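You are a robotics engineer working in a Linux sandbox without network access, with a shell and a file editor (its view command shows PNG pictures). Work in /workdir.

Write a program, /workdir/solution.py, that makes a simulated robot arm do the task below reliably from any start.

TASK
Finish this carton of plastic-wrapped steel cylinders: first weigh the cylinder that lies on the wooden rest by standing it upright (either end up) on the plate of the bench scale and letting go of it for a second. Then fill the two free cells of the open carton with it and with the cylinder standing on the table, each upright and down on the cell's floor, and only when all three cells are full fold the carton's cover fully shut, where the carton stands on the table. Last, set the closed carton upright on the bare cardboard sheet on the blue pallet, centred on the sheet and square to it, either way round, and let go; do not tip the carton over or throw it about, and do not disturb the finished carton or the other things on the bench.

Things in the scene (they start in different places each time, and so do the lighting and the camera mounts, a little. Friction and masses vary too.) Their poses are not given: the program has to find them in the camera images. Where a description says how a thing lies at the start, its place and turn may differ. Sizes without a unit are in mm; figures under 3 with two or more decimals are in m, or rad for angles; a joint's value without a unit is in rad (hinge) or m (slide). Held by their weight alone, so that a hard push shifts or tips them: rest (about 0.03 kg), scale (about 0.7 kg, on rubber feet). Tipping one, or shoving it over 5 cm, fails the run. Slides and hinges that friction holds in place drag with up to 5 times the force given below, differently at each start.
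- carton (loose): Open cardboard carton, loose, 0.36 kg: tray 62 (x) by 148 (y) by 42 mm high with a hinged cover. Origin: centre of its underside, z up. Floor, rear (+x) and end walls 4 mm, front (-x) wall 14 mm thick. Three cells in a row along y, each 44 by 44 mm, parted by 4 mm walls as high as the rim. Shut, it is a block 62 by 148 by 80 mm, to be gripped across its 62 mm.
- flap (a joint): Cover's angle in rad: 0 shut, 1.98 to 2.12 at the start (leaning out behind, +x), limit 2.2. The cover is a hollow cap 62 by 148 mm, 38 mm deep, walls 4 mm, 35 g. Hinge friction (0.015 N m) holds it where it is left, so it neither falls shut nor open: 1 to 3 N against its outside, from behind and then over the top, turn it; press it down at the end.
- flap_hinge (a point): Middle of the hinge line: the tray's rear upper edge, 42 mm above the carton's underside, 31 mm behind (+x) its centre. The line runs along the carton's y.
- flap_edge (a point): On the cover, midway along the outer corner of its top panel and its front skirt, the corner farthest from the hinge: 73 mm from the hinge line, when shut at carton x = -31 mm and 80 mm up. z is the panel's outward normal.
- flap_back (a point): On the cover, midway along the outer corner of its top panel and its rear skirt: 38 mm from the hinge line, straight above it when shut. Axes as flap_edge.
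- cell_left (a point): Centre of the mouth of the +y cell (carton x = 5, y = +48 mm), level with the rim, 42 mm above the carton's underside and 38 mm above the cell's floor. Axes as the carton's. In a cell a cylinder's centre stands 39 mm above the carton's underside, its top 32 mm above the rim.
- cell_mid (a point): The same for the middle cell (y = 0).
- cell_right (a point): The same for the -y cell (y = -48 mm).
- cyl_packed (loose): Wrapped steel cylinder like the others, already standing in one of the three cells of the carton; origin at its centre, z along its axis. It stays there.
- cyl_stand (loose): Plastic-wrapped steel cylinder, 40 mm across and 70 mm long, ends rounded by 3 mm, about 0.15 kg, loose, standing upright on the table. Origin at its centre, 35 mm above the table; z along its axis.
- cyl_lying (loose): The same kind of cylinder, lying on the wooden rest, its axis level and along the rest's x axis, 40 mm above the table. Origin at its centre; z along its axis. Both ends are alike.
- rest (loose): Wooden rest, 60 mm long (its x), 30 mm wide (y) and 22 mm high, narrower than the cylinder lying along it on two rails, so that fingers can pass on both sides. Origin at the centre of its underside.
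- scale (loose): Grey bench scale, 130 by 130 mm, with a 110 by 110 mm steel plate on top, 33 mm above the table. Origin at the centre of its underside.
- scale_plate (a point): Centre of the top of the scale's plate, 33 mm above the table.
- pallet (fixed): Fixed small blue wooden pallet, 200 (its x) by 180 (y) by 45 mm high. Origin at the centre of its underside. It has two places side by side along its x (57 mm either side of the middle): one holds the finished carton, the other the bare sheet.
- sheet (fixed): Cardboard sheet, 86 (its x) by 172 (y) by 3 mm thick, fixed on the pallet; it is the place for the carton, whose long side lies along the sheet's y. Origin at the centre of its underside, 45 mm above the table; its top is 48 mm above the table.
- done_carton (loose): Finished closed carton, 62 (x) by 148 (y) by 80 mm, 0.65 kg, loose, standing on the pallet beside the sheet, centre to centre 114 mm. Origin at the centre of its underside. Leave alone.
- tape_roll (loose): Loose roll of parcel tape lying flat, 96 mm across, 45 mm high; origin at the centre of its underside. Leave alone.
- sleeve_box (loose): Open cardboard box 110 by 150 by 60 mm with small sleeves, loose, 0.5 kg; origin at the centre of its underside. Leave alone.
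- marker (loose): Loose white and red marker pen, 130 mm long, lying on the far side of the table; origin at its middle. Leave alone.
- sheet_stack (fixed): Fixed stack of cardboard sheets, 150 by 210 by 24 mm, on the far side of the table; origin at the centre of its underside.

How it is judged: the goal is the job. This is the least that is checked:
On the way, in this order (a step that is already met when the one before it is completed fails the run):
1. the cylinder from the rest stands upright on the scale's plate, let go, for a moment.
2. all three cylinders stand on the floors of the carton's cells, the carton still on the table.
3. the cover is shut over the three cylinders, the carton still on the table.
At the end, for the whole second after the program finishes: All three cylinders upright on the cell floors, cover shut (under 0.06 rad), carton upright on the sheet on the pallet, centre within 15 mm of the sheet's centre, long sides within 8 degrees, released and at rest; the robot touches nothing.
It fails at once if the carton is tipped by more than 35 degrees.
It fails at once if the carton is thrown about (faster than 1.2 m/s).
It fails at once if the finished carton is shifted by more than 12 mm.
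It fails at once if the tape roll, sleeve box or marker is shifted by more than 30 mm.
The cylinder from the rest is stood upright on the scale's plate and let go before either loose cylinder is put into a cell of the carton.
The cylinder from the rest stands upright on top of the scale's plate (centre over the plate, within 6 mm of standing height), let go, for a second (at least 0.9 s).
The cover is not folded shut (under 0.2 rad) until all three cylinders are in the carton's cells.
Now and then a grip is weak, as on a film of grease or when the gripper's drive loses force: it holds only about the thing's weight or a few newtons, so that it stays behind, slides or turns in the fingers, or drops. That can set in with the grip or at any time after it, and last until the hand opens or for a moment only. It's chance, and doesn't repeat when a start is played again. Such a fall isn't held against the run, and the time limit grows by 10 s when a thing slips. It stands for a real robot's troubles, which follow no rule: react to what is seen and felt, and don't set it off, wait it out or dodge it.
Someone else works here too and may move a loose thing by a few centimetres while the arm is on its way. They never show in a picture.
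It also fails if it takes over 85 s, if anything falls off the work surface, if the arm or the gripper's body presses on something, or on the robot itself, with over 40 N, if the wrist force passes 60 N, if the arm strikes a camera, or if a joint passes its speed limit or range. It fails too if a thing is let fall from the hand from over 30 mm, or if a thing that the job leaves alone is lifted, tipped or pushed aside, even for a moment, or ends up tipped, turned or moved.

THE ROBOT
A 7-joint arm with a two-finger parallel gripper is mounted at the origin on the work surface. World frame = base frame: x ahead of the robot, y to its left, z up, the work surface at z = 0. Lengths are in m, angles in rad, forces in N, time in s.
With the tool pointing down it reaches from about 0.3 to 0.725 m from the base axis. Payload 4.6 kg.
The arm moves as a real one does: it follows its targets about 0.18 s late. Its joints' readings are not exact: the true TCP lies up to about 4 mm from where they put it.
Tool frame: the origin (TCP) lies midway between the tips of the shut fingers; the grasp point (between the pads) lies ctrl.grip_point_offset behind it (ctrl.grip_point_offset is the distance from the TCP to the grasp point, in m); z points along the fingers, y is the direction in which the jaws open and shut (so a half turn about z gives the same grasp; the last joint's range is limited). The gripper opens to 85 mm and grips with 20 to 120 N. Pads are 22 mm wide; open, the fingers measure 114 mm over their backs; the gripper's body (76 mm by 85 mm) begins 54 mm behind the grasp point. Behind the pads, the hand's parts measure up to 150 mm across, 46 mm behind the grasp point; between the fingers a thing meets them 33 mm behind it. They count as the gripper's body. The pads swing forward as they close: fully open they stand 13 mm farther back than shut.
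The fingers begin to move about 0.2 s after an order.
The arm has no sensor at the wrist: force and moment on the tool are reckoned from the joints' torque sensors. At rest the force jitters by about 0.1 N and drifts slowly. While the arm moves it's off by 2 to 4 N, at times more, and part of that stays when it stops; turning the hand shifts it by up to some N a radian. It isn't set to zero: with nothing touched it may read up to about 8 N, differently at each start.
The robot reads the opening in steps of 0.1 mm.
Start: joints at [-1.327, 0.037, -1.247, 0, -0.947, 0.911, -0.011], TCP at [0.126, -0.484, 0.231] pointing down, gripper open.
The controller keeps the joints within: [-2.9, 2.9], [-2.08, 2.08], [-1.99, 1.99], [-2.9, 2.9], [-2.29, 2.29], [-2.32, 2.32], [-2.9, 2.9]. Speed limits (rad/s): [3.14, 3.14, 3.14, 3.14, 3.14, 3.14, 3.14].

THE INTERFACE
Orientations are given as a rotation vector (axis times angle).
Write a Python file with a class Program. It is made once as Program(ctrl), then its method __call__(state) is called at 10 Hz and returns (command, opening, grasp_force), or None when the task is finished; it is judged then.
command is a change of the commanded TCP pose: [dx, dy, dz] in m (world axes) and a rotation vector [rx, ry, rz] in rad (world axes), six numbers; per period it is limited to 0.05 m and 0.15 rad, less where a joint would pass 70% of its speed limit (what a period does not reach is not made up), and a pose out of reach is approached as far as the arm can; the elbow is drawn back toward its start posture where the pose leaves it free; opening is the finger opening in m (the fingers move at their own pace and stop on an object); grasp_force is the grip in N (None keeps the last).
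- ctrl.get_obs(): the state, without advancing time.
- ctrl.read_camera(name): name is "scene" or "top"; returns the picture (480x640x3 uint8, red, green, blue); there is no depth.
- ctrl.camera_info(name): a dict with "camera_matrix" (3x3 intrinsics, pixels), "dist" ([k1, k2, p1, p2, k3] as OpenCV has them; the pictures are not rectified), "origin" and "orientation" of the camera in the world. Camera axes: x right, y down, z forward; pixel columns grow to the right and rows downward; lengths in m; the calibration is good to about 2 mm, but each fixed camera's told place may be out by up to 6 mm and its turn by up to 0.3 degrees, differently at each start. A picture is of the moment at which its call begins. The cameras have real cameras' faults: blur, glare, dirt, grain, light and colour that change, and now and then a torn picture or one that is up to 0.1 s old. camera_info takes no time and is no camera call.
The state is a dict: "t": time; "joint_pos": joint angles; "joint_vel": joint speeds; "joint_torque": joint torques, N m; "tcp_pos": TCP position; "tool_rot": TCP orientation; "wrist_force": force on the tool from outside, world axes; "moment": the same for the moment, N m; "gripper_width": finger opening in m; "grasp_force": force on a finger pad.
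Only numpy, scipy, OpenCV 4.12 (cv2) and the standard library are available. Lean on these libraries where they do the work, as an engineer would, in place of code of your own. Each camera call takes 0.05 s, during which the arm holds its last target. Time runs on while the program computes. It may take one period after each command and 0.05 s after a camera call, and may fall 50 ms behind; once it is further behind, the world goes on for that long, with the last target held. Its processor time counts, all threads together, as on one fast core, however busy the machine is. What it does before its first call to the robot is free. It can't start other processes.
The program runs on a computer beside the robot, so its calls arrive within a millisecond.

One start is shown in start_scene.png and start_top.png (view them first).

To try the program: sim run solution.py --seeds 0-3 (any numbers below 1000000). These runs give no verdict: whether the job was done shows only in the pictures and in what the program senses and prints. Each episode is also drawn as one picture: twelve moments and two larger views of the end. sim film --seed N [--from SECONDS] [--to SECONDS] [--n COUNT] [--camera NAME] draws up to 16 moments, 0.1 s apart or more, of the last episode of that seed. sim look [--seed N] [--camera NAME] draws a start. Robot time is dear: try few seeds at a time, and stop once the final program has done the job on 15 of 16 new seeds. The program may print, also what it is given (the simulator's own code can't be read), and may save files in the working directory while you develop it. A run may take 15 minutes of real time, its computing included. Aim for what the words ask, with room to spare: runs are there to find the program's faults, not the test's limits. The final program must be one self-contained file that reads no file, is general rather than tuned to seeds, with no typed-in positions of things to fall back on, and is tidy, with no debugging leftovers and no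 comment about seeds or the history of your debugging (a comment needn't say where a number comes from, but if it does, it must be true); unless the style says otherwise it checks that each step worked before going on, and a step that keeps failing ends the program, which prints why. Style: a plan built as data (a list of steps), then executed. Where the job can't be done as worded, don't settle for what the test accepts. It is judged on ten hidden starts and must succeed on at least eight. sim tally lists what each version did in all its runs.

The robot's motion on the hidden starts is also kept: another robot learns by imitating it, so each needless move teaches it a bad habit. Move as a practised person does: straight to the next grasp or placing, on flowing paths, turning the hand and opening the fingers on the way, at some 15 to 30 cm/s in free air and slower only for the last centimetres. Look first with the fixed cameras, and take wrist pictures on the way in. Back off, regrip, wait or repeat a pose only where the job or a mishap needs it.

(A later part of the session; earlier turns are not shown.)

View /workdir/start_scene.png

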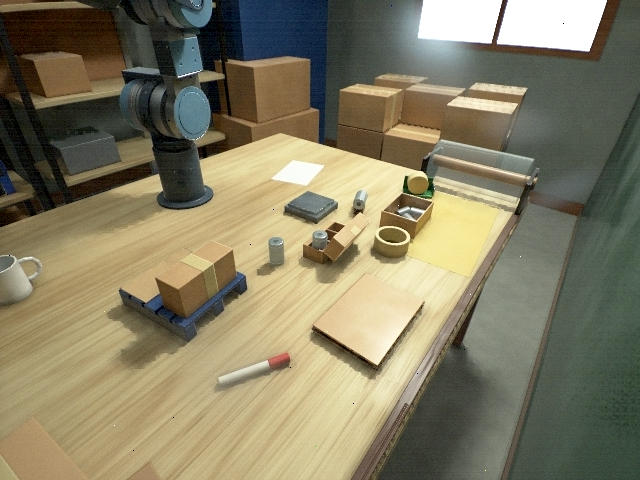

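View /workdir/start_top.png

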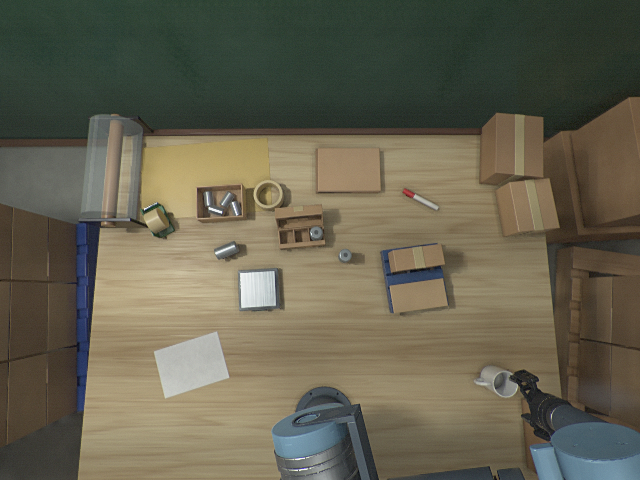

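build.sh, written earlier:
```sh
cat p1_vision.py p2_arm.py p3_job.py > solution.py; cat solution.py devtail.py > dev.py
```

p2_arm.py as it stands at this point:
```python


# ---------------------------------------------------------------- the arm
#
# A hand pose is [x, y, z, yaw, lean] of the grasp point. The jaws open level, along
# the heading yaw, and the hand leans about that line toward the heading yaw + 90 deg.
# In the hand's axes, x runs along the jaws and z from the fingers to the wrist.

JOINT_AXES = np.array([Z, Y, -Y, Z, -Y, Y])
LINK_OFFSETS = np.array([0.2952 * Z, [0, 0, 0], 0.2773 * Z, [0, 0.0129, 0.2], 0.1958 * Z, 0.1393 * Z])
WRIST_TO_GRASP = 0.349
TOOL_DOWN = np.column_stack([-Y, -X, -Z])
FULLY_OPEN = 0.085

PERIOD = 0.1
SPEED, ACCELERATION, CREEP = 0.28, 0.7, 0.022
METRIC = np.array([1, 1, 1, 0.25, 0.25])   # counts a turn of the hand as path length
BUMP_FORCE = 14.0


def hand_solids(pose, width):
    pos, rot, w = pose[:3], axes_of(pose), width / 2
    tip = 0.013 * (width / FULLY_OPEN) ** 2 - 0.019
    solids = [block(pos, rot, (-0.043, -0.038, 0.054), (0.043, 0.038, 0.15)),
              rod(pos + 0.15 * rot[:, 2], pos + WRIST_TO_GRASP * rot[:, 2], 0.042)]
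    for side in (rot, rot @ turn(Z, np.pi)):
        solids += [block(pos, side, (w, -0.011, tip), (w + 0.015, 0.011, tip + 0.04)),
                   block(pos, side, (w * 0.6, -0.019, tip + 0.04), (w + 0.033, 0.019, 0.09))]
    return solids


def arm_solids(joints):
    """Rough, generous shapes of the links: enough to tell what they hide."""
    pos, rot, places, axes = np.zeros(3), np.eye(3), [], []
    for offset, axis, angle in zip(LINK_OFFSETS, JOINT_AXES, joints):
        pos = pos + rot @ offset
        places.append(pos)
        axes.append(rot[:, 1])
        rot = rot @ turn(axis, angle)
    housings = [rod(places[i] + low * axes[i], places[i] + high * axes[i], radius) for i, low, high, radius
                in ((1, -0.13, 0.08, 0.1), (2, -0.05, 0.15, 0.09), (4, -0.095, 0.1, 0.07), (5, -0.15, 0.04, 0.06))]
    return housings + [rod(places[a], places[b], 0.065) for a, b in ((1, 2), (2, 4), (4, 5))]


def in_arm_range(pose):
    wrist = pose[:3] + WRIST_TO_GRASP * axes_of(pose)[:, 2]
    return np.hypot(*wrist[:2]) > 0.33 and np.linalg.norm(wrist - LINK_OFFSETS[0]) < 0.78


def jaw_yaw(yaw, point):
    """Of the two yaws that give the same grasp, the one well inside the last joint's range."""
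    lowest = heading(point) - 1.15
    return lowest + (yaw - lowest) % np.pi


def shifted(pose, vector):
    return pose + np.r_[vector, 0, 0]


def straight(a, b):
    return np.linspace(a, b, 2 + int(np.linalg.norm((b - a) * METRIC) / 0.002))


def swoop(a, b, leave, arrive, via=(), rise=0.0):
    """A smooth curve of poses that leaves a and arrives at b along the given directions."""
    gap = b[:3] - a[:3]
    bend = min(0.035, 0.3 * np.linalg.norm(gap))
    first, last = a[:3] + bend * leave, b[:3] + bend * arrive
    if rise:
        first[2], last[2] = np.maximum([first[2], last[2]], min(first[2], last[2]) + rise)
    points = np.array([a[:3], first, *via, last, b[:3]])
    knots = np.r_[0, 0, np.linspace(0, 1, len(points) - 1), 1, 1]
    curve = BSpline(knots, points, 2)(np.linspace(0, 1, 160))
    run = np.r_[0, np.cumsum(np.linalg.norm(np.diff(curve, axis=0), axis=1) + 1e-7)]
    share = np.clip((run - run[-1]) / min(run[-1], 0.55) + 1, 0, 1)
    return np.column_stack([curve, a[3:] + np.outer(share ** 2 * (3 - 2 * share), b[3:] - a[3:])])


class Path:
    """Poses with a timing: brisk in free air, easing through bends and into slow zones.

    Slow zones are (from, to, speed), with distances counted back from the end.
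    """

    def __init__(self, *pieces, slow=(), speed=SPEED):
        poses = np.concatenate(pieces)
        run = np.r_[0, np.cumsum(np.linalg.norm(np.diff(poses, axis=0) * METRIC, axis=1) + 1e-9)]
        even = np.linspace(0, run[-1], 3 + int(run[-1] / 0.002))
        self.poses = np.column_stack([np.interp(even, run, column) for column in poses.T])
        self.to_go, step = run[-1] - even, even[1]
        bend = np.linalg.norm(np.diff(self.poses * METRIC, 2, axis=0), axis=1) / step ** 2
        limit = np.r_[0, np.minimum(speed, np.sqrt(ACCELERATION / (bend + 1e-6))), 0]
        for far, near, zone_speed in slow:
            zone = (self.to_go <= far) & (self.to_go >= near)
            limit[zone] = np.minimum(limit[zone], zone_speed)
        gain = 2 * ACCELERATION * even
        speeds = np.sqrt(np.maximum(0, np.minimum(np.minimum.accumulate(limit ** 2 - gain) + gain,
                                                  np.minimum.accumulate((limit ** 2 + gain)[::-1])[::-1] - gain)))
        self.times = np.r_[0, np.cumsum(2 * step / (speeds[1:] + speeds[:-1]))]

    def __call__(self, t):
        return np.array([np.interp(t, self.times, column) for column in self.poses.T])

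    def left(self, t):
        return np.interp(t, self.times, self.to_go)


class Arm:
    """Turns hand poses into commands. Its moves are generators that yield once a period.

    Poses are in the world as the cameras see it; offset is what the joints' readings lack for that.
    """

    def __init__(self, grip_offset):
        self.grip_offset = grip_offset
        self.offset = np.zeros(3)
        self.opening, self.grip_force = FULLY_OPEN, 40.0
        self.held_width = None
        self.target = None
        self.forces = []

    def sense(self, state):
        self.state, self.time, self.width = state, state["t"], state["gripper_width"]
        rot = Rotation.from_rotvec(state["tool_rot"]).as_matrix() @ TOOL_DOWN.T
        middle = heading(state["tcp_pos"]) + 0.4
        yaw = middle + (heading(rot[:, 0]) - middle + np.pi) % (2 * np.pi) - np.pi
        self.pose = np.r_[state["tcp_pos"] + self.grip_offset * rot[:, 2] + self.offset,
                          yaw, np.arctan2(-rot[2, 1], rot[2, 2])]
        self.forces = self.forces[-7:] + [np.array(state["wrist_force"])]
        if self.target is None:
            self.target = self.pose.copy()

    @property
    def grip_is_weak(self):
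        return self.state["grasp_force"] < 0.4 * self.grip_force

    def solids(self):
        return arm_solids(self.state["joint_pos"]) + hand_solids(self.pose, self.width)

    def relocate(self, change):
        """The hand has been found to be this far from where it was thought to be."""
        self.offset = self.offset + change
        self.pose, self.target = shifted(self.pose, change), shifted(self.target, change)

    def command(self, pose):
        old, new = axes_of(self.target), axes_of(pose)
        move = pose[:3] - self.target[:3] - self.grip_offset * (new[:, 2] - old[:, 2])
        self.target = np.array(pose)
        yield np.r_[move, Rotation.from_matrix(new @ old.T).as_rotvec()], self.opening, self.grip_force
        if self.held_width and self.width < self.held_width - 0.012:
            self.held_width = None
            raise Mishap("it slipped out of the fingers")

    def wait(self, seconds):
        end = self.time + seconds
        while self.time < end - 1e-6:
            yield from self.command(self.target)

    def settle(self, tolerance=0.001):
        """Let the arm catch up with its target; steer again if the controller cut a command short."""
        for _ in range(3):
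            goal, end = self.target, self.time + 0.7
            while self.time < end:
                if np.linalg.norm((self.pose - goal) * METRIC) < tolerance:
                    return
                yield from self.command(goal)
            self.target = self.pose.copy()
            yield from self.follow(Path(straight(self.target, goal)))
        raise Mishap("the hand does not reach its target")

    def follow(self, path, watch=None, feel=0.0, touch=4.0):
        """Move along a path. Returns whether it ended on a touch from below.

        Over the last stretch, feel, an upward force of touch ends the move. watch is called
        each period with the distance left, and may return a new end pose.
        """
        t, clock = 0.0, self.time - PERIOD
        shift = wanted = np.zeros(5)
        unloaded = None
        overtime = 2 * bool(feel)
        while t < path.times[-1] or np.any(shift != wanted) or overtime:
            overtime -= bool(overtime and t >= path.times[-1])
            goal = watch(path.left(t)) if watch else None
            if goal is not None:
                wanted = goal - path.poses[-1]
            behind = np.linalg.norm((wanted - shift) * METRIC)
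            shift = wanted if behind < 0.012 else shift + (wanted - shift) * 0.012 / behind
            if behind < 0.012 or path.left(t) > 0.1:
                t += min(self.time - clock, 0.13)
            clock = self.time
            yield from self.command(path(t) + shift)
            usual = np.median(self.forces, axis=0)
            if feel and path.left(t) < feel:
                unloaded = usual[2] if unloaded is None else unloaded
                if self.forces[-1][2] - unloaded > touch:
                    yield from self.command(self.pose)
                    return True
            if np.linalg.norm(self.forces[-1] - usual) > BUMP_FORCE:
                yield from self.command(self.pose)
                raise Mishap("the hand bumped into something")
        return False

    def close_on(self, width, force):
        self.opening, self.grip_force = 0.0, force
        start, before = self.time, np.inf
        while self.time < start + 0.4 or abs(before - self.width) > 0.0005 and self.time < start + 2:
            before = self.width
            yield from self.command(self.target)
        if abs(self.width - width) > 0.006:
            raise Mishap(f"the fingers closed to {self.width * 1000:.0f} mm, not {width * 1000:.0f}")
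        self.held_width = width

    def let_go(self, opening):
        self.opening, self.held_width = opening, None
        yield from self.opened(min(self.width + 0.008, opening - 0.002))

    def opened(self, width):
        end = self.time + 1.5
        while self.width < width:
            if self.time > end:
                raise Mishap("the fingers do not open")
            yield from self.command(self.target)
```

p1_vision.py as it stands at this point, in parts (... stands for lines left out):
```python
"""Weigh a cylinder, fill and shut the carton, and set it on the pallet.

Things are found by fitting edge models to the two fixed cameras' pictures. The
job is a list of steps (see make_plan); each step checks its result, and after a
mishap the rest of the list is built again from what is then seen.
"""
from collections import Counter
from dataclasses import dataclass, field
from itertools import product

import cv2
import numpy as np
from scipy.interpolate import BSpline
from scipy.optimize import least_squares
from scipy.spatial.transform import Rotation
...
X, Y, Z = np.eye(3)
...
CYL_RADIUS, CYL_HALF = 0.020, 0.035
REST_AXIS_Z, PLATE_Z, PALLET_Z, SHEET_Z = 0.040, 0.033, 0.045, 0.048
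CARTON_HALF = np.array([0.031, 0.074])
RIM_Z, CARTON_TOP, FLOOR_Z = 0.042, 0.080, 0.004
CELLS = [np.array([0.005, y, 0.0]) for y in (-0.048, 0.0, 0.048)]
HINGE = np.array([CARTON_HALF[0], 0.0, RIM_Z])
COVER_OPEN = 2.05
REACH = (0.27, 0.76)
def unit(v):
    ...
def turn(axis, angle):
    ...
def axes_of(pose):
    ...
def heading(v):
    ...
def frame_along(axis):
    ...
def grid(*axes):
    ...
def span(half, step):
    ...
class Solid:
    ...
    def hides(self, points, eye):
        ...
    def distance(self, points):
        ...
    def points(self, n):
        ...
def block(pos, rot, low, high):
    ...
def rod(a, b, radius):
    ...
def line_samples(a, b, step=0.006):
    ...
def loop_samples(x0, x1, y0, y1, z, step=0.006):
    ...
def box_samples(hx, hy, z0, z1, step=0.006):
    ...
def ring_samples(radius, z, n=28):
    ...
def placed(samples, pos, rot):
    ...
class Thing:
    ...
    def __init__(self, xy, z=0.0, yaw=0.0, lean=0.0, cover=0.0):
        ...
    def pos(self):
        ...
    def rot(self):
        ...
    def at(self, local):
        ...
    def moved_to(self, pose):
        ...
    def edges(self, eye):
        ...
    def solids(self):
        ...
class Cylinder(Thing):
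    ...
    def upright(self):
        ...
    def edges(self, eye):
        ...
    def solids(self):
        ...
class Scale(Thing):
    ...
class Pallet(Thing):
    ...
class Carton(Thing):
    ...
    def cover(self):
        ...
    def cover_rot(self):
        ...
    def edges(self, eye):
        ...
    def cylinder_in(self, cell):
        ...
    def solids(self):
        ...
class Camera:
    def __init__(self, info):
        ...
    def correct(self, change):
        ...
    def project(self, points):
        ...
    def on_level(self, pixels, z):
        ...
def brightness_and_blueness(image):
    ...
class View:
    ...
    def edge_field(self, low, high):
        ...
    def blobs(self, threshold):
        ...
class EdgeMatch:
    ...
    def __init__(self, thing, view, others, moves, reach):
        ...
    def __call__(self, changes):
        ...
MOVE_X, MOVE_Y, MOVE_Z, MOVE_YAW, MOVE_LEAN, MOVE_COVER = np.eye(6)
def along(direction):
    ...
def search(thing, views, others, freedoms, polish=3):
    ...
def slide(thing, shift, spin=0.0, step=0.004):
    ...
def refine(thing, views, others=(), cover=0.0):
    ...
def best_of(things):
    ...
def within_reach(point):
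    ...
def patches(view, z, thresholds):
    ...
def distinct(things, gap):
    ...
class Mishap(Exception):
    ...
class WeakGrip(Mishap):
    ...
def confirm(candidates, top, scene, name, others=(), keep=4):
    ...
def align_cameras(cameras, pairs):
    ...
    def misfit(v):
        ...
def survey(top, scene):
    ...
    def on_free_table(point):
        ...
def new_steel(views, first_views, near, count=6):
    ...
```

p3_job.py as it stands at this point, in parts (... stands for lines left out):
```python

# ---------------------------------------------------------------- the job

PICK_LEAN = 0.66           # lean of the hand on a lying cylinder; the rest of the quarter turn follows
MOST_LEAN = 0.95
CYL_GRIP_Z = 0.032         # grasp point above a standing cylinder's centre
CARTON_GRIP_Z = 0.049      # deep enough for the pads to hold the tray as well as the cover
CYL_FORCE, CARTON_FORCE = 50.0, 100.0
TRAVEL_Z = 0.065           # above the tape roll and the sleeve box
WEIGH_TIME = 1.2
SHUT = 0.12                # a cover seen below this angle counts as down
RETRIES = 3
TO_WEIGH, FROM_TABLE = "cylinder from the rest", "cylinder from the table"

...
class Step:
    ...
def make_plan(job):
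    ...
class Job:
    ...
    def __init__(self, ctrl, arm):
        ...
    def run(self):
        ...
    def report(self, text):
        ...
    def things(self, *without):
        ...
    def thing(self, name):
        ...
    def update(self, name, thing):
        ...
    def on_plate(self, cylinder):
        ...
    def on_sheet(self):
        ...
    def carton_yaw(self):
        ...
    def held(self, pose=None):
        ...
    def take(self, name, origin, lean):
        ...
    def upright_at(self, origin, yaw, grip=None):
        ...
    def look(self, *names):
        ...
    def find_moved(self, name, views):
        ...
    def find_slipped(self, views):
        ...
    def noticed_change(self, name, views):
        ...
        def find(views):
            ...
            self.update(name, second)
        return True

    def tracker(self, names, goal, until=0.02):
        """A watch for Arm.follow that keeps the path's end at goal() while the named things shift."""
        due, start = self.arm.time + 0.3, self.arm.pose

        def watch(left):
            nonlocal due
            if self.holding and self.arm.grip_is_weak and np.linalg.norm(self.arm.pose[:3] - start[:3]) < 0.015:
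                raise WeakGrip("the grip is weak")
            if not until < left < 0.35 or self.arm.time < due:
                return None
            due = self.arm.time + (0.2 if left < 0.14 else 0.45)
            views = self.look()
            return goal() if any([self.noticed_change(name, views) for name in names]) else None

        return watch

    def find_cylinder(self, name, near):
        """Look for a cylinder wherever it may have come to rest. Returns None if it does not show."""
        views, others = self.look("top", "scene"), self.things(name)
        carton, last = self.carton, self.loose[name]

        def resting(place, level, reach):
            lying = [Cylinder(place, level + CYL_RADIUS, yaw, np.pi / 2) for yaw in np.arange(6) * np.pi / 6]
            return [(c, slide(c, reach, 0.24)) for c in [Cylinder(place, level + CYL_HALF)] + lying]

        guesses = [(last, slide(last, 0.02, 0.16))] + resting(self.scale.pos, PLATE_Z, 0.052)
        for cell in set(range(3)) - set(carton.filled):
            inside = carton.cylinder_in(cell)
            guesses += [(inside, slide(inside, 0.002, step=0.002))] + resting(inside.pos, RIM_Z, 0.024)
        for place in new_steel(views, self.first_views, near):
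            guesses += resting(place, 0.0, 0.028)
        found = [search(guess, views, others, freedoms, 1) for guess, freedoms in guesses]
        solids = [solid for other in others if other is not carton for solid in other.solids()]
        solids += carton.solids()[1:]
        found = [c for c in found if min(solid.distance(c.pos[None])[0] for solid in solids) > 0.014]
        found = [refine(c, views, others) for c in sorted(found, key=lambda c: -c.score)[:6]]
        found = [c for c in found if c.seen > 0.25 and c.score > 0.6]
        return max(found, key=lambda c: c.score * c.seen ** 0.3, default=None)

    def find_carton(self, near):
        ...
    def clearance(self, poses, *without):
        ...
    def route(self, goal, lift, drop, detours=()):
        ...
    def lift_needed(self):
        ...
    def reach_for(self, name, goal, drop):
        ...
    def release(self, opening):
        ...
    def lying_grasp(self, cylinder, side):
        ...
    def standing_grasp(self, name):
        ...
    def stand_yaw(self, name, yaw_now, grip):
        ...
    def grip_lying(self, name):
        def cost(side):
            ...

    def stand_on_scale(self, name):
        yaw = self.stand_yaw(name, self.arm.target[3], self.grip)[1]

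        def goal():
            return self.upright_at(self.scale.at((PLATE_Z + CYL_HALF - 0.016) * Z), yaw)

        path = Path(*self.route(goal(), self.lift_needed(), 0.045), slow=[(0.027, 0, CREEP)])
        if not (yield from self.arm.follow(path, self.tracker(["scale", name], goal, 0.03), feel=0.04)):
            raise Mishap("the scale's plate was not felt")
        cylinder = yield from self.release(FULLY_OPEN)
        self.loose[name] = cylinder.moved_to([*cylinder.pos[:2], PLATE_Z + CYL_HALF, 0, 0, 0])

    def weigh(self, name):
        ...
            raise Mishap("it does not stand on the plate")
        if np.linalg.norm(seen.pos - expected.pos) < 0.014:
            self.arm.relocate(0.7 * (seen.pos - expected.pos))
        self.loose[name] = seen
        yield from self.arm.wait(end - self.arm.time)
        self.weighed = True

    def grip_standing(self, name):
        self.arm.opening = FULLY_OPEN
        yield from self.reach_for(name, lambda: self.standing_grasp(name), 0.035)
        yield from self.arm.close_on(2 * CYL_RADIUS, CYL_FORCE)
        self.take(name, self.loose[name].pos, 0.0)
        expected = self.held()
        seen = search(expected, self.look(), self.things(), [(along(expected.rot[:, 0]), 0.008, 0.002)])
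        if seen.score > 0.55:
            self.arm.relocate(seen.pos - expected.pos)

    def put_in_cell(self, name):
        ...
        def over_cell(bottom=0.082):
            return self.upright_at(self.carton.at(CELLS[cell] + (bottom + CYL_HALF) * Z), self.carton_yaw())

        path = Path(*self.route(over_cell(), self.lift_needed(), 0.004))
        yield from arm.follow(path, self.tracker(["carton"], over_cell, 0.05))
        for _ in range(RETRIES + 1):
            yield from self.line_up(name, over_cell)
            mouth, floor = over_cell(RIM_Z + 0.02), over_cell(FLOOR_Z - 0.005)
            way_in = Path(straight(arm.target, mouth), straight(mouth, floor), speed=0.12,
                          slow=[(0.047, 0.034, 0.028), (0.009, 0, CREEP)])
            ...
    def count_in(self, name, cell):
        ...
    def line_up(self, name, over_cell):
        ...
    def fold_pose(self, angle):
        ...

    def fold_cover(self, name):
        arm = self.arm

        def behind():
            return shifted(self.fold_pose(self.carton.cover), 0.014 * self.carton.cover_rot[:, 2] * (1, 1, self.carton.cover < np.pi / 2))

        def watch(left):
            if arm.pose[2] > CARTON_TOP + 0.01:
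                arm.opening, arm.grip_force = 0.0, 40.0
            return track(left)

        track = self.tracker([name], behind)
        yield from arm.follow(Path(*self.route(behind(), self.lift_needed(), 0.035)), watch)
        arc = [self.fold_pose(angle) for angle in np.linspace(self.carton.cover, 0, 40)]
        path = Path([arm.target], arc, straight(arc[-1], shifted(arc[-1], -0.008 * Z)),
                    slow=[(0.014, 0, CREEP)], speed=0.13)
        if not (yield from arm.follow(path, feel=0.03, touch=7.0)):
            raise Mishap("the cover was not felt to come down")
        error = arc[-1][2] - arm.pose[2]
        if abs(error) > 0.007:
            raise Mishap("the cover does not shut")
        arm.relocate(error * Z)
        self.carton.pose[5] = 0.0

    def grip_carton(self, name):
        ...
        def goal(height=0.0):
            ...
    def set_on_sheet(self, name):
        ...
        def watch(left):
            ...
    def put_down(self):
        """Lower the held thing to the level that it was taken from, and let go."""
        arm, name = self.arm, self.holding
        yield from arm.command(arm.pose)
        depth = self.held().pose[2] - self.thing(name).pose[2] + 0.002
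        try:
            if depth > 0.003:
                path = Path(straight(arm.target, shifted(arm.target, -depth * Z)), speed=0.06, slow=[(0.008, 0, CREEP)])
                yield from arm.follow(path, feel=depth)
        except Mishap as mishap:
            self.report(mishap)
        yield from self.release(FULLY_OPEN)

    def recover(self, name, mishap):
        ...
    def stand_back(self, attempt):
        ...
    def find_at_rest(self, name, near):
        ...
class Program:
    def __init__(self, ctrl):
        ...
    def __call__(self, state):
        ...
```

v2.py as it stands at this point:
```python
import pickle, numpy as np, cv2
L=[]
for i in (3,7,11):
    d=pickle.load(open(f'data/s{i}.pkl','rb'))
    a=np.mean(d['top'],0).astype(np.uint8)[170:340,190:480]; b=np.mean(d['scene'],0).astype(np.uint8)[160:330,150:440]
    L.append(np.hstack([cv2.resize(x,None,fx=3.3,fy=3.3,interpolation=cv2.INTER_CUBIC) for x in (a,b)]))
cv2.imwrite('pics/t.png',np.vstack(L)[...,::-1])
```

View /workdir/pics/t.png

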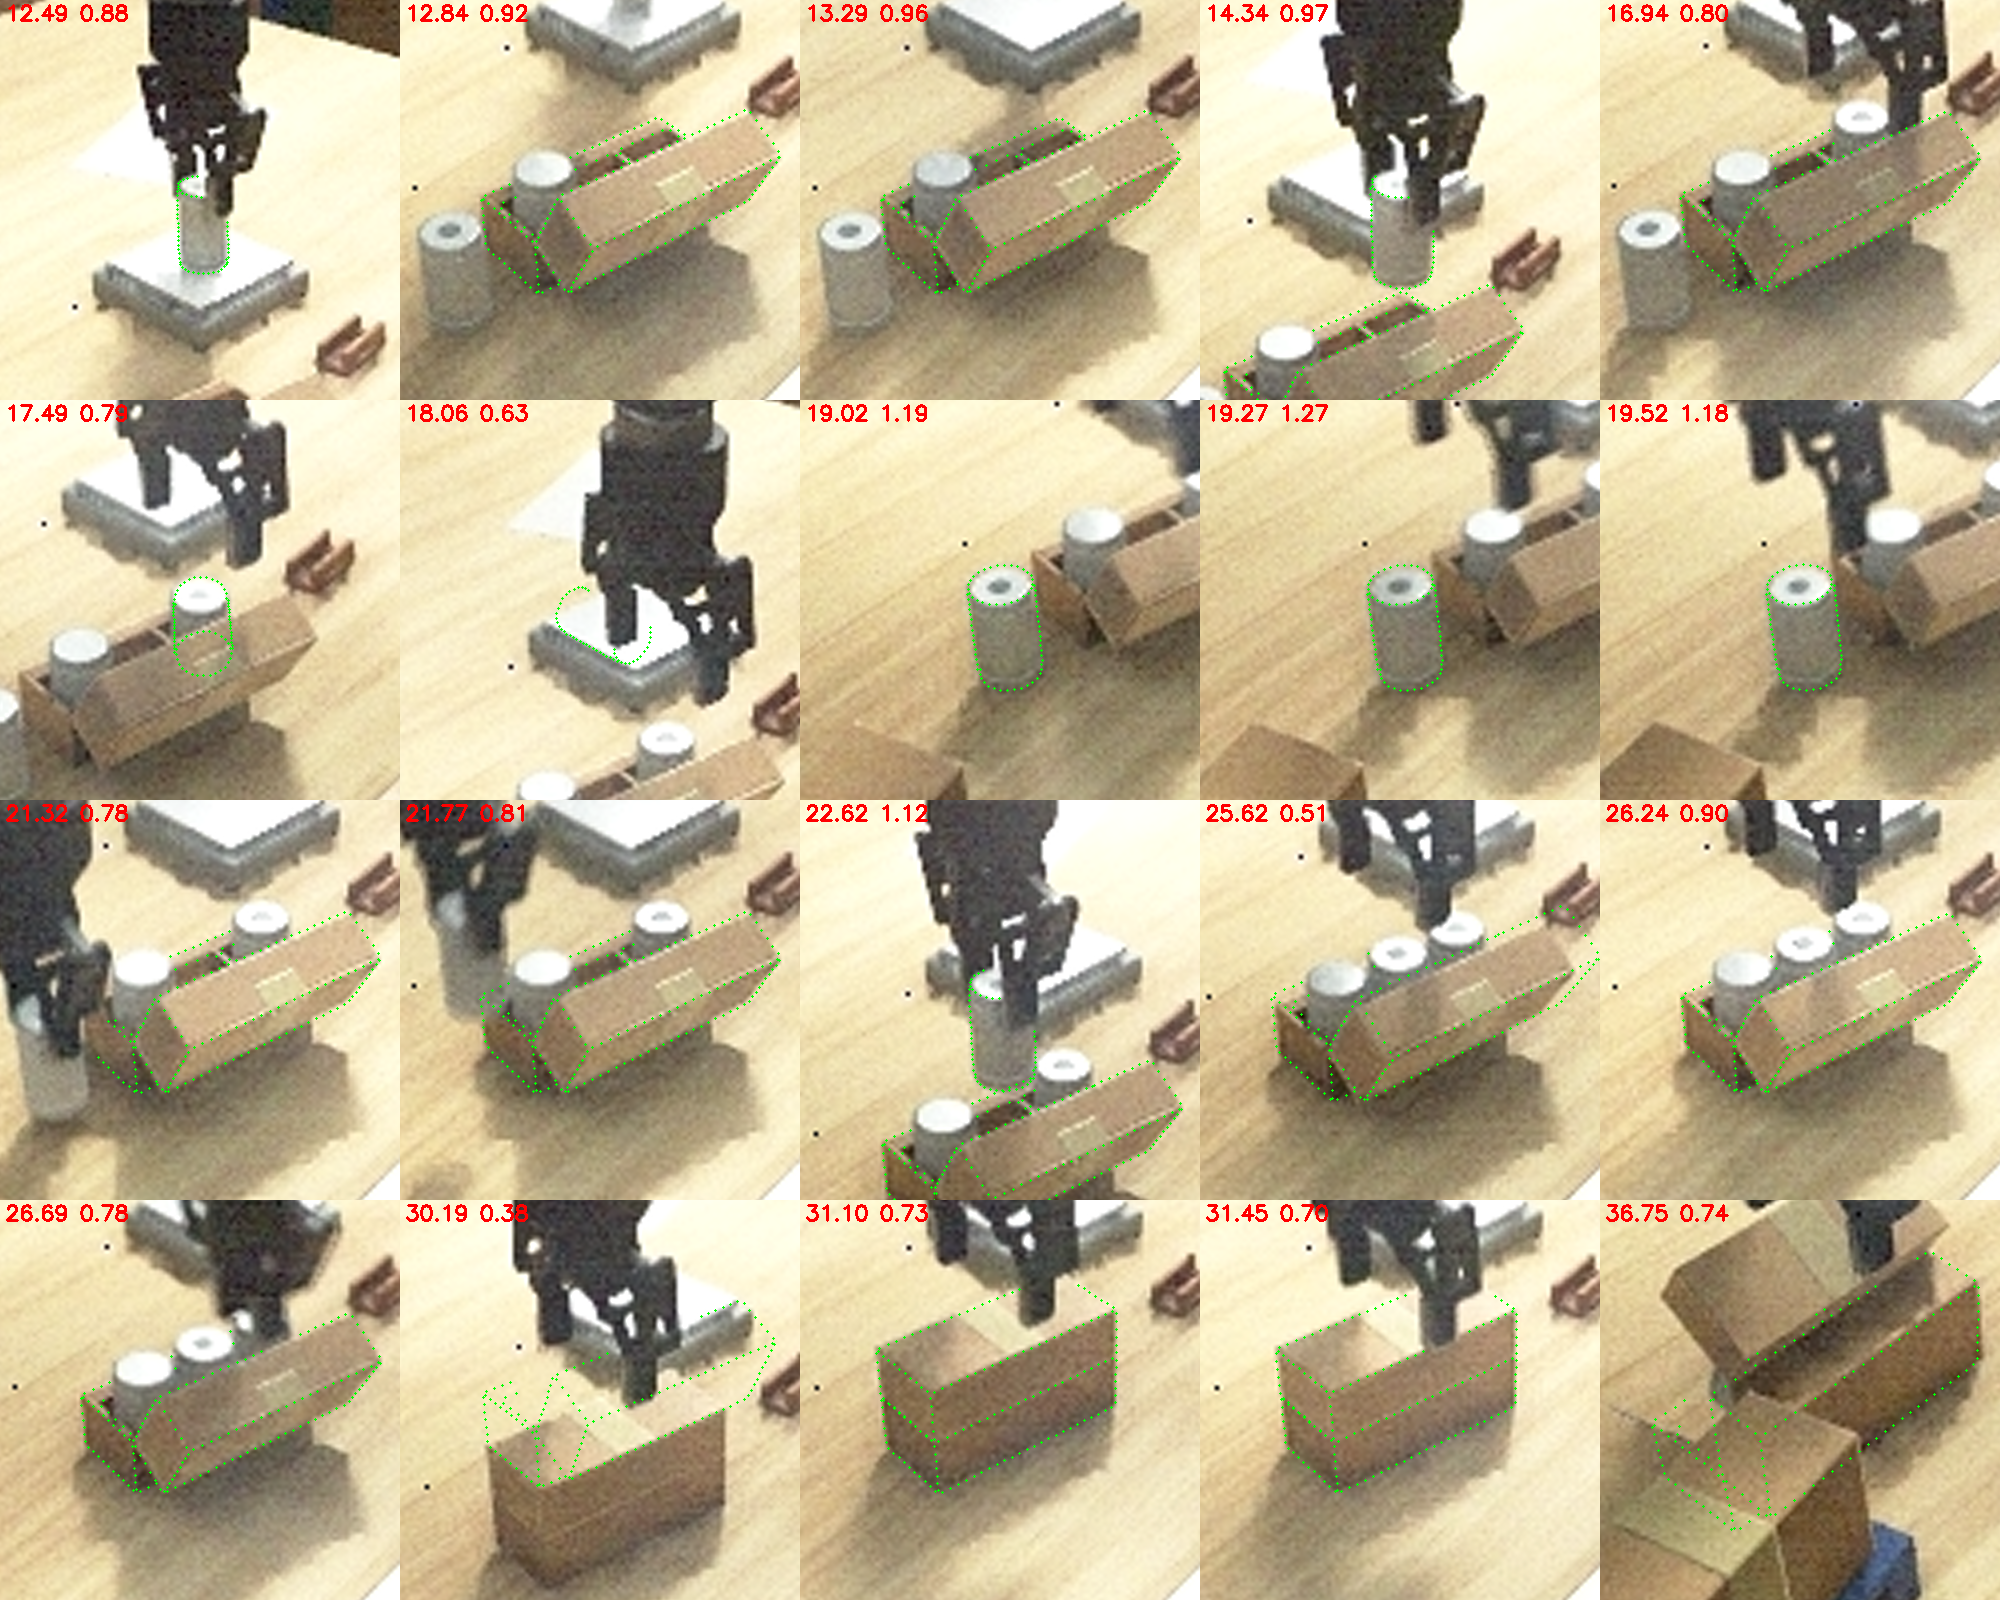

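```bash
cd /workdir; sim film --seed 0 --from 32.6 --to 34.4 --n 6; python3 show.py 397766 s 12.3 15; python3 show.py 397766 s 9.3 10.3;python3 show.py 383685 s 9.2 10.1
```

```text
picture: /workdir/pics/part_1_0.png
12.39 grip_stan [394.3 341.7 100.7   0.6  -0. ] [-0.4 -0.1 -0.7] [-0.1 -1.3  6. ] [-1.3  1.5] 38.2 50
12.49 put_in_ce [396.5 341.7 100.7   0.6  -0. ] [-0.4 -0.1  2.9] [-0.  -1.5  5.3] [-1.4  1.1] 38.2 50
12.64 put_in_ce [396.5 341.7 100.8   0.6   0. ] [-0.3 -0.1 17.1] [ 0.7 -1.2 -2.3] [-0.4 -0.5] 38.2 50
12.74 recover [395.7 341.  102.4   0.6   0.1] [0. 0. 0.] [ 0.3 -0.3 -3.9] [ 0.3 -0.1] 39.0 16
12.84 recover [396.2 341.5 108.5   0.6   0. ] [-0.5 -0.4 -8.8] [ 0.9  0.5 -0.9] [ 0.8 -0.7] 39.0 15
12.94 recover [395.9 341.  107.6   0.6   0.1] [ -0.1   0.  -10.3] [ 1.6 -0.3 -1.9] [ 0.1 -1. ] 39.0 14
13.04 recover [395.9 341.  103.7   0.6   0.1] [-0.1  0.1 -8.6] [ 0.7  0.1 -0.4] [-0.2 -0.3] 39.0 14
13.14 recover [395.9 341.  100.4   0.6   0.1] [-0.2  0.1 -6.8] [0.5 0.2 2.7] [-0.3 -0.2] 39.2 14
13.24 recover [395.9 341.   97.7   0.6   0.1] [-0.1  0.1 -5. ] [ 1.1 -0.7  2.6] [-1.  -1.1] 39.2 14
13.34 recover [395.8 340.9  95.6   0.6   0.1] [-0.1  0.1 -2.9] [0.8 0.2 2.2] [-0.1 -1. ] 39.2 14
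13.44 recover [395.8 340.9  94.1   0.6   0.1] [0. 0. 0.] [1.2 0.1 3. ] [-0.5 -1.1] 39.2 14
13.54 recover [395.8 340.9  93.5   0.6   0.1] [-0.1 -0.1  0.6] [0.9 0.3 3.1] [-0.7  0. ] 39.2 14
13.64 recover [395.9 341.   93.4   0.6   0.1] [-0.1 -0.1  0.7] [1.7 0.7 0.8] [ 0.2 -0.9] 39.2 14
13.74 recover [395.7 340.7  93.6   0.6   0.2] [0.1 0.2 0.6] [0.7 0.1 0. ] [-0.3 -0.3] 39.2 14
13.84 recover [395.8 340.7  93.9   0.6   0.2] [0. 0. 0.] [0.9 0.2 1.4] [-0.3 -0.4] 52.5 0
13.94 recover [395.9 340.7  94.2   0.6   0.2] [-0.   0.  -0.2] [0.7 0.6 1.1] [ 0.1 -0.3] 66.9 0
14.09 recover [395.9 340.6  94.2   0.6   0.2] [-0.   0.1 -0.2] [0.6 0.8 0.8] [ 0.2 -0.3] 84.7 0
14.61 grip_stan [395.8 340.6  94.2   0.6   0.2] [-0.8 -0.   3.1] [0.5 1.  0.6] [ 0.3 -0.2] 85.0 0
9.34 stand_on_ [394.9 334.1  89.2   4.4 -52. ] [ -0.2   0.4 -10.2] [-0.  -0.7 -0.4] [-7.6 -0.4] 38.2 50
9.44 stand_on_ [394.7 334.2  84.7   4.4 -52.1] [-0.   0.2 -7.8] [0.6 0.1 0.5] [-6.8 -0.9] 38.2 50
9.54 stand_on_ [394.5 334.3  81.7   4.4 -52.1] [ 0.1  0.2 -7. ] [ 1.4 -0.2  1.6] [-6.8 -1.2] 38.2 50
9.64 stand_on_ [394.3 334.4  79.2   4.4 -52.1] [ 0.4  0.1 -6.7] [0.9 0.3 0.1] [-6.8 -1.1] 38.2 50
9.74 stand_on_ [394.4 334.4  76.8   4.4 -52.1] [ 0.3  0.1 -6.5] [ 0.8 -0.9  1.2] [-7.3 -0.9] 38.2 50
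9.84 stand_on_ [394.5 334.3  74.5   4.4 -52.1] [ 0.1  0.1 -6.4] [ 0.5 -0.1  0.1] [-7.  -0.8] 38.2 50
9.94 stand_on_ [394.5 334.5  72.7   4.4 -52.2] [0. 0. 0.] [ 2.  -5.5 27.4] [25.4  1.9] 38.2 52
10.04 stand_on_ [394.7 335.5  72.7   4.4 -52.4] [-0.1 -0.9  0.1] [-1.2 -5.2 29.3] [29.3  6.9] 38.2 52
10.14 stand_on_ [394.7 335.4  72.8   4.4 -52.4] [-0.1 -0.9 -0. ] [-0.8 -2.4 16.4] [13.6  4.4] 38.2 51
10.24 stand_on_ [394.6 335.3  72.9   4.4 -52.3] [-0.1 -0.7 -0.1] [1.1 1.  9.3] [8.4 0.5] 38.2 51
9.26 stand_on_ [399.1 195.3  90.   -4.9 -52. ] [ -0.3   0.3 -10.4] [ 0.1 -1.1 -3.5] [-6.7 -1. ] 38.2 50
9.36 stand_on_ [398.9 195.4  85.5  -4.9 -52.1] [-0.1  0.3 -8. ] [ 0.  -0.2 -1.5] [-7.4  0.6] 38.2 50
9.46 stand_on_ [398.8 195.4  82.2  -4.9 -52.1] [-0.1  0.3 -7. ] [-0.3 -1.5 -1.5] [-6.9  0.5] 38.2 50
9.56 stand_on_ [398.8 195.4  79.7  -4.9 -52.1] [-0.1  0.2 -6.6] [-1.2 -1.6 -1.8] [-6.8 -0.1] 38.2 50
9.66 stand_on_ [398.6 195.8  77.8  -4.9 -52.2] [0. 0. 0.] [ 1.6 -4.8 22.8] [25.6 -6.4] 38.2 52
9.76 stand_on_ [398.6 197.   77.8  -4.8 -52.4] [-0.  -1.2  0.1] [-1.  -4.9 24.5] [29.1 -4.8] 38.2 52
9.86 stand_on_ [398.6 196.9  77.9  -4.8 -52.4] [-0.  -1.1 -0.1] [-0.5 -2.2 10.1] [11.6 -3.5] 38.2 51
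9.96 stand_on_ [398.5 196.7  78.   -4.8 -52.4] [ 0.  -0.9 -0.2] [ 0.2 -0.9  2.5] [ 4.  -4.2] 38.2 51
10.06 weigh [398.3 196.3  77.6  -4.9 -52.3] [ 0.3 -0.3  0.6] [-0.3 -0.9 -2. ] [-4.9 -1.3] 51.4 0
```

View /workdir/pics/part_1_0.png

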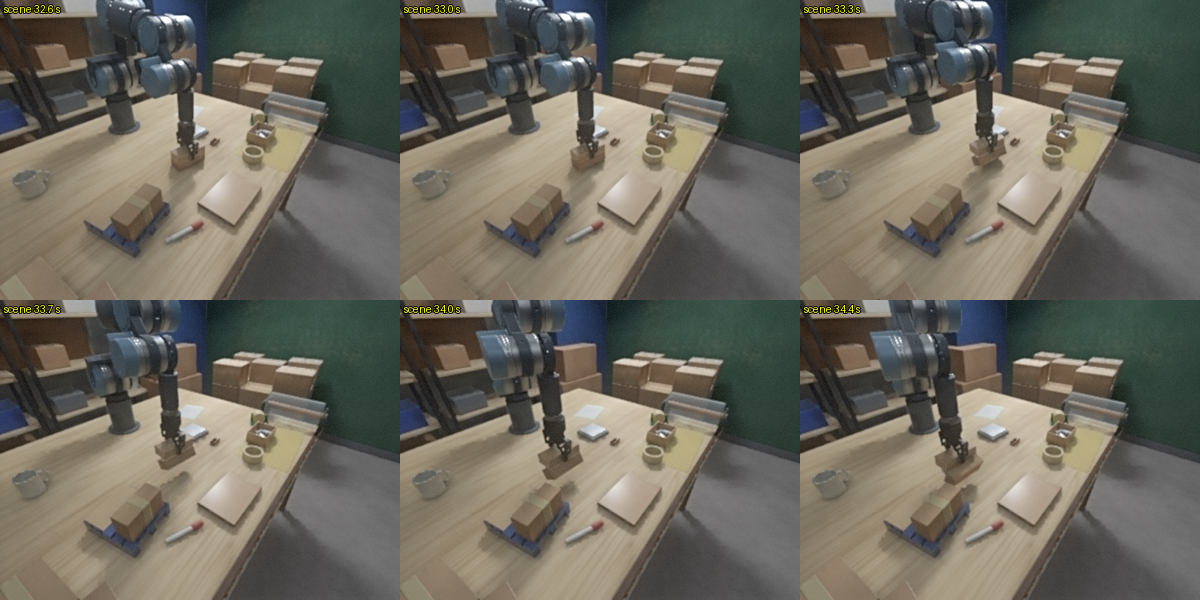

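```bash
cd /workdir; python3 - <<'E'
s=open('p2_arm.py').read()
s=s.replace("SPEED, ACCELERATION, CREEP = 0.28, 0.7, 0.022","SPEED, ACCELERATION, CREEP = 0.28, 0.7, 0.012")
s=s.replace("BUMP_FORCE = 14.0","BUMP_FORCE = 20.0")
s=s.replace("        self.forces = []\n","        self.free_forces = deque(maxlen=8)\n        self.next_opening = None\n")
s=s.replace('''        self.forces = self.forces[-7:] + [np.array(state["wrist_force"])]
        if self.target is None:
            self.target = self.pose.copy()
''','''        self.force = np.array(state["wrist_force"])
        if self.target is None:
            self.target = self.pose.copy()
            self.free_forces.append(self.force)
''')
s=s.replace('''    def command(self, pose):
''','''    def open_above(self, height, opening):
        """Have the fingers go to this opening once the hand has risen to the height."""
        self.next_opening = height, opening

    def command(self, pose):
        if self.next_opening and self.pose[2] >= self.next_opening[0]:
            self.opening, self.next_opening = self.next_opening[1], None
''')
a=s.index("            usual = np.median"); b=s.index("        return False\n")
s=s[:a]+'''            if t < 0.35:
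                continue   # the force of the last contact is still fading
            usual = np.median(self.free_forces, axis=0)
            if feel and path.left(t) < feel:
                unloaded = usual[2] if unloaded is None else unloaded
                if self.force[2] - unloaded > touch:
                    self.touched_at = self.pose
                    yield from self.command(shifted(self.pose, 0.0006 * Z))
                    return True
            if np.linalg.norm(self.force - usual) > BUMP_FORCE:
                yield from self.command(path(t - 0.35) + shift)
                raise Mishap("the hand bumped into something")
            self.free_forces.append(self.force)
'''+s[b:]
s=s.replace("< 0.4 * self.grip_force","< 0.6 * self.grip_force")
s=s.replace("        self.opening, self.grip_force = 0.0, force\n","        self.opening, self.next_opening, self.grip_force = 0.0, None, force\n")
s=s.replace("        self.target = None\n","        self.target = self.touched_at = None\n")
open('p2_arm.py','w').write(s)
s=open('p1_vision.py').read().replace("import Counter","import Counter, deque"); open('p1_vision.py','w').write(s)
s=open('p3_job.py').read()
s=s.replace("CARTON_FORCE = 50.0, 100.0","CARTON_FORCE = 40.0, 70.0")
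s=s.replace("slow=[(0.027, 0, CREEP)]","slow=[(0.026, 0, 0.018)]")
s=s.replace('''    def grip_standing(self, name):
        self.arm.opening = FULLY_OPEN
''','''    def grip_standing(self, name):
        self.arm.open_above(CARTON_TOP + 0.005, FULLY_OPEN)
''')
s=s.replace('''over_cell(RIM_Z + 0.02), over_cell(FLOOR_Z - 0.005)''','''over_cell(RIM_Z + 0.02), over_cell(FLOOR_Z + 0.001)''')
s=s.replace("slow=[(0.047, 0.034, 0.028), (0.009, 0, CREEP)]","slow=[(0.041, 0.031, 0.02), (0.004, 0, 0.02)]")
s=s.replace('''        def watch(left):
            if arm.pose[2] > CARTON_TOP + 0.01:
                arm.opening, arm.grip_force = 0.0, 40.0
            return track(left)

        track = self.tracker([name], behind)
        yield from arm.follow(Path(*self.route(behind(), self.lift_needed(), 0.035)), watch)
''','''        arm.open_above(self.carton.pos[2] + CARTON_TOP + 0.01, 0.0)
        yield from arm.follow(Path(*self.route(behind(), self.lift_needed(), 0.035)), self.tracker([name], behind))
''')
s=s.replace("shifted(arc[-1], -0.008 * Z)),\n                    slow=[(0.014, 0, CREEP)]","shifted(arc[-1], -0.007 * Z)),\n                    slow=[(0.011, 0, CREEP)]")
s=s.replace("error = arc[-1][2] - arm.pose[2]","error = arc[-1][2] - arm.touched_at[2]")
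s=s.replace("depth = self.held().pose[2] - self.thing(name).pose[2] + 0.002","depth = self.held(arm.target).pose[2] - self.thing(name).pose[2]")
s=s.replace("if depth > 0.003:","if depth > 0.001:")
s=s.replace("c.seen > 0.25 and c.score > 0.6]","c.seen > 0.25 and c.score > 0.68]")
open('p3_job.py','w').write(s)
E
sh build.sh; cp dev.py exp2.py; cat >> exp2.py <<'E'
def sos(self,name):
    arm=self.arm; base=arm.target.copy()
    pics=[]
    def snap(tag):
        v=self.look(); u=v[0].camera.project(base[:3])[0].astype(int)
        im=cv2.resize(v[0].image[u[1]-60:u[1]+40,u[0]-50:u[0]+50],None,fx=5,fy=5,interpolation=cv2.INTER_CUBIC)
        cv2.putText(im,tag,(5,20),0,.7,(255,0,0),2); pics.append(im)
        print(tag,round(arm.time,1),arm.pose[2].round(4),arm.force.round(1),arm.width,round(arm.state['grasp_force']))
    yield from arm.let_go(.085); yield from arm.wait(.3)
    r=yield from arm.follow(Path(straight(base,shifted(base,-.022*Z)),speed=.008),feel=.03,touch=4)
    print('open depth',r,arm.pose[2]); snap('deep'); low=arm.pose[2]
    for z,f in ((.049,40),(.044,60),(.040,60),(.044,110)):
        g=base.copy(); g[2]=max(z,low+.001)
        yield from arm.follow(Path(straight(arm.target,g),speed=.03)); 
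        yield from arm.close_on(.062,f); yield from arm.wait(.2); snap('grip %.3f %d'%(g[2],f))
        yield from arm.follow(Path(straight(g,shifted(g,.025*Z)),speed=.1)); yield from arm.wait(.8); snap('up')
        yield from arm.follow(Path(straight(arm.target,shifted(g,.002*Z)),speed=.025),feel=.03,touch=18)
        yield from arm.let_go(.085); yield from arm.wait(.3)
    cv2.imwrite('pics/t.png',np.vstack([np.hstack(pics[i:i+3]) for i in (0,3,6)])[...,::-1])
Job.set_on_sheet=sos
E
sim run exp2.py --seeds 2
```

View /workdir/pics/t.png

```text
seed 2: stopped at 54.48 s: the arm or the gripper's body pressed on something with over 40 N (gripper body on flap_c0) (54.48 s, 6.07 s of it while the program computed)
  peaks (forces smoothed over 0.04 s; joint_speed as a share of its limit): {'wrist_N': 27.54, 'joint_speed': 0.49}; upsets: ['scale was moved 19 mm at 4.8 s']
  printed:
    7.8 s: the scale has been moved
    12.8 s: put_in_cell (cylinder from the rest) failed: the grip is weak
    14.6 s: grip_standing (cylinder from the rest) failed: the fingers closed to 85 mm, not 40
    35.3 s: fold_cover (carton) failed: the cover does not shut
    open depth True 0.027895676303762634
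    deep 44.8 0.0279 [-1.4 -0.5  5.3] 0.085 0
    grip 0.049 40 46.3 0.0494 [ 0.4 -1.7 -3.5] 0.061744 43
    up 47.6 0.0742 [ -0.5  -1.7 -11.4] 0.061607999999999996 49
    grip 0.044 60 50.6 0.0446 [-6.9 -0.6 26.8] 0.061607999999999996 50
    up 51.9 0.0692 [  0.1  -1.  -11.3] 0.061336 57
seed 2 drawn, picture: /workdir/pics/film_39_2.png
1 run
```

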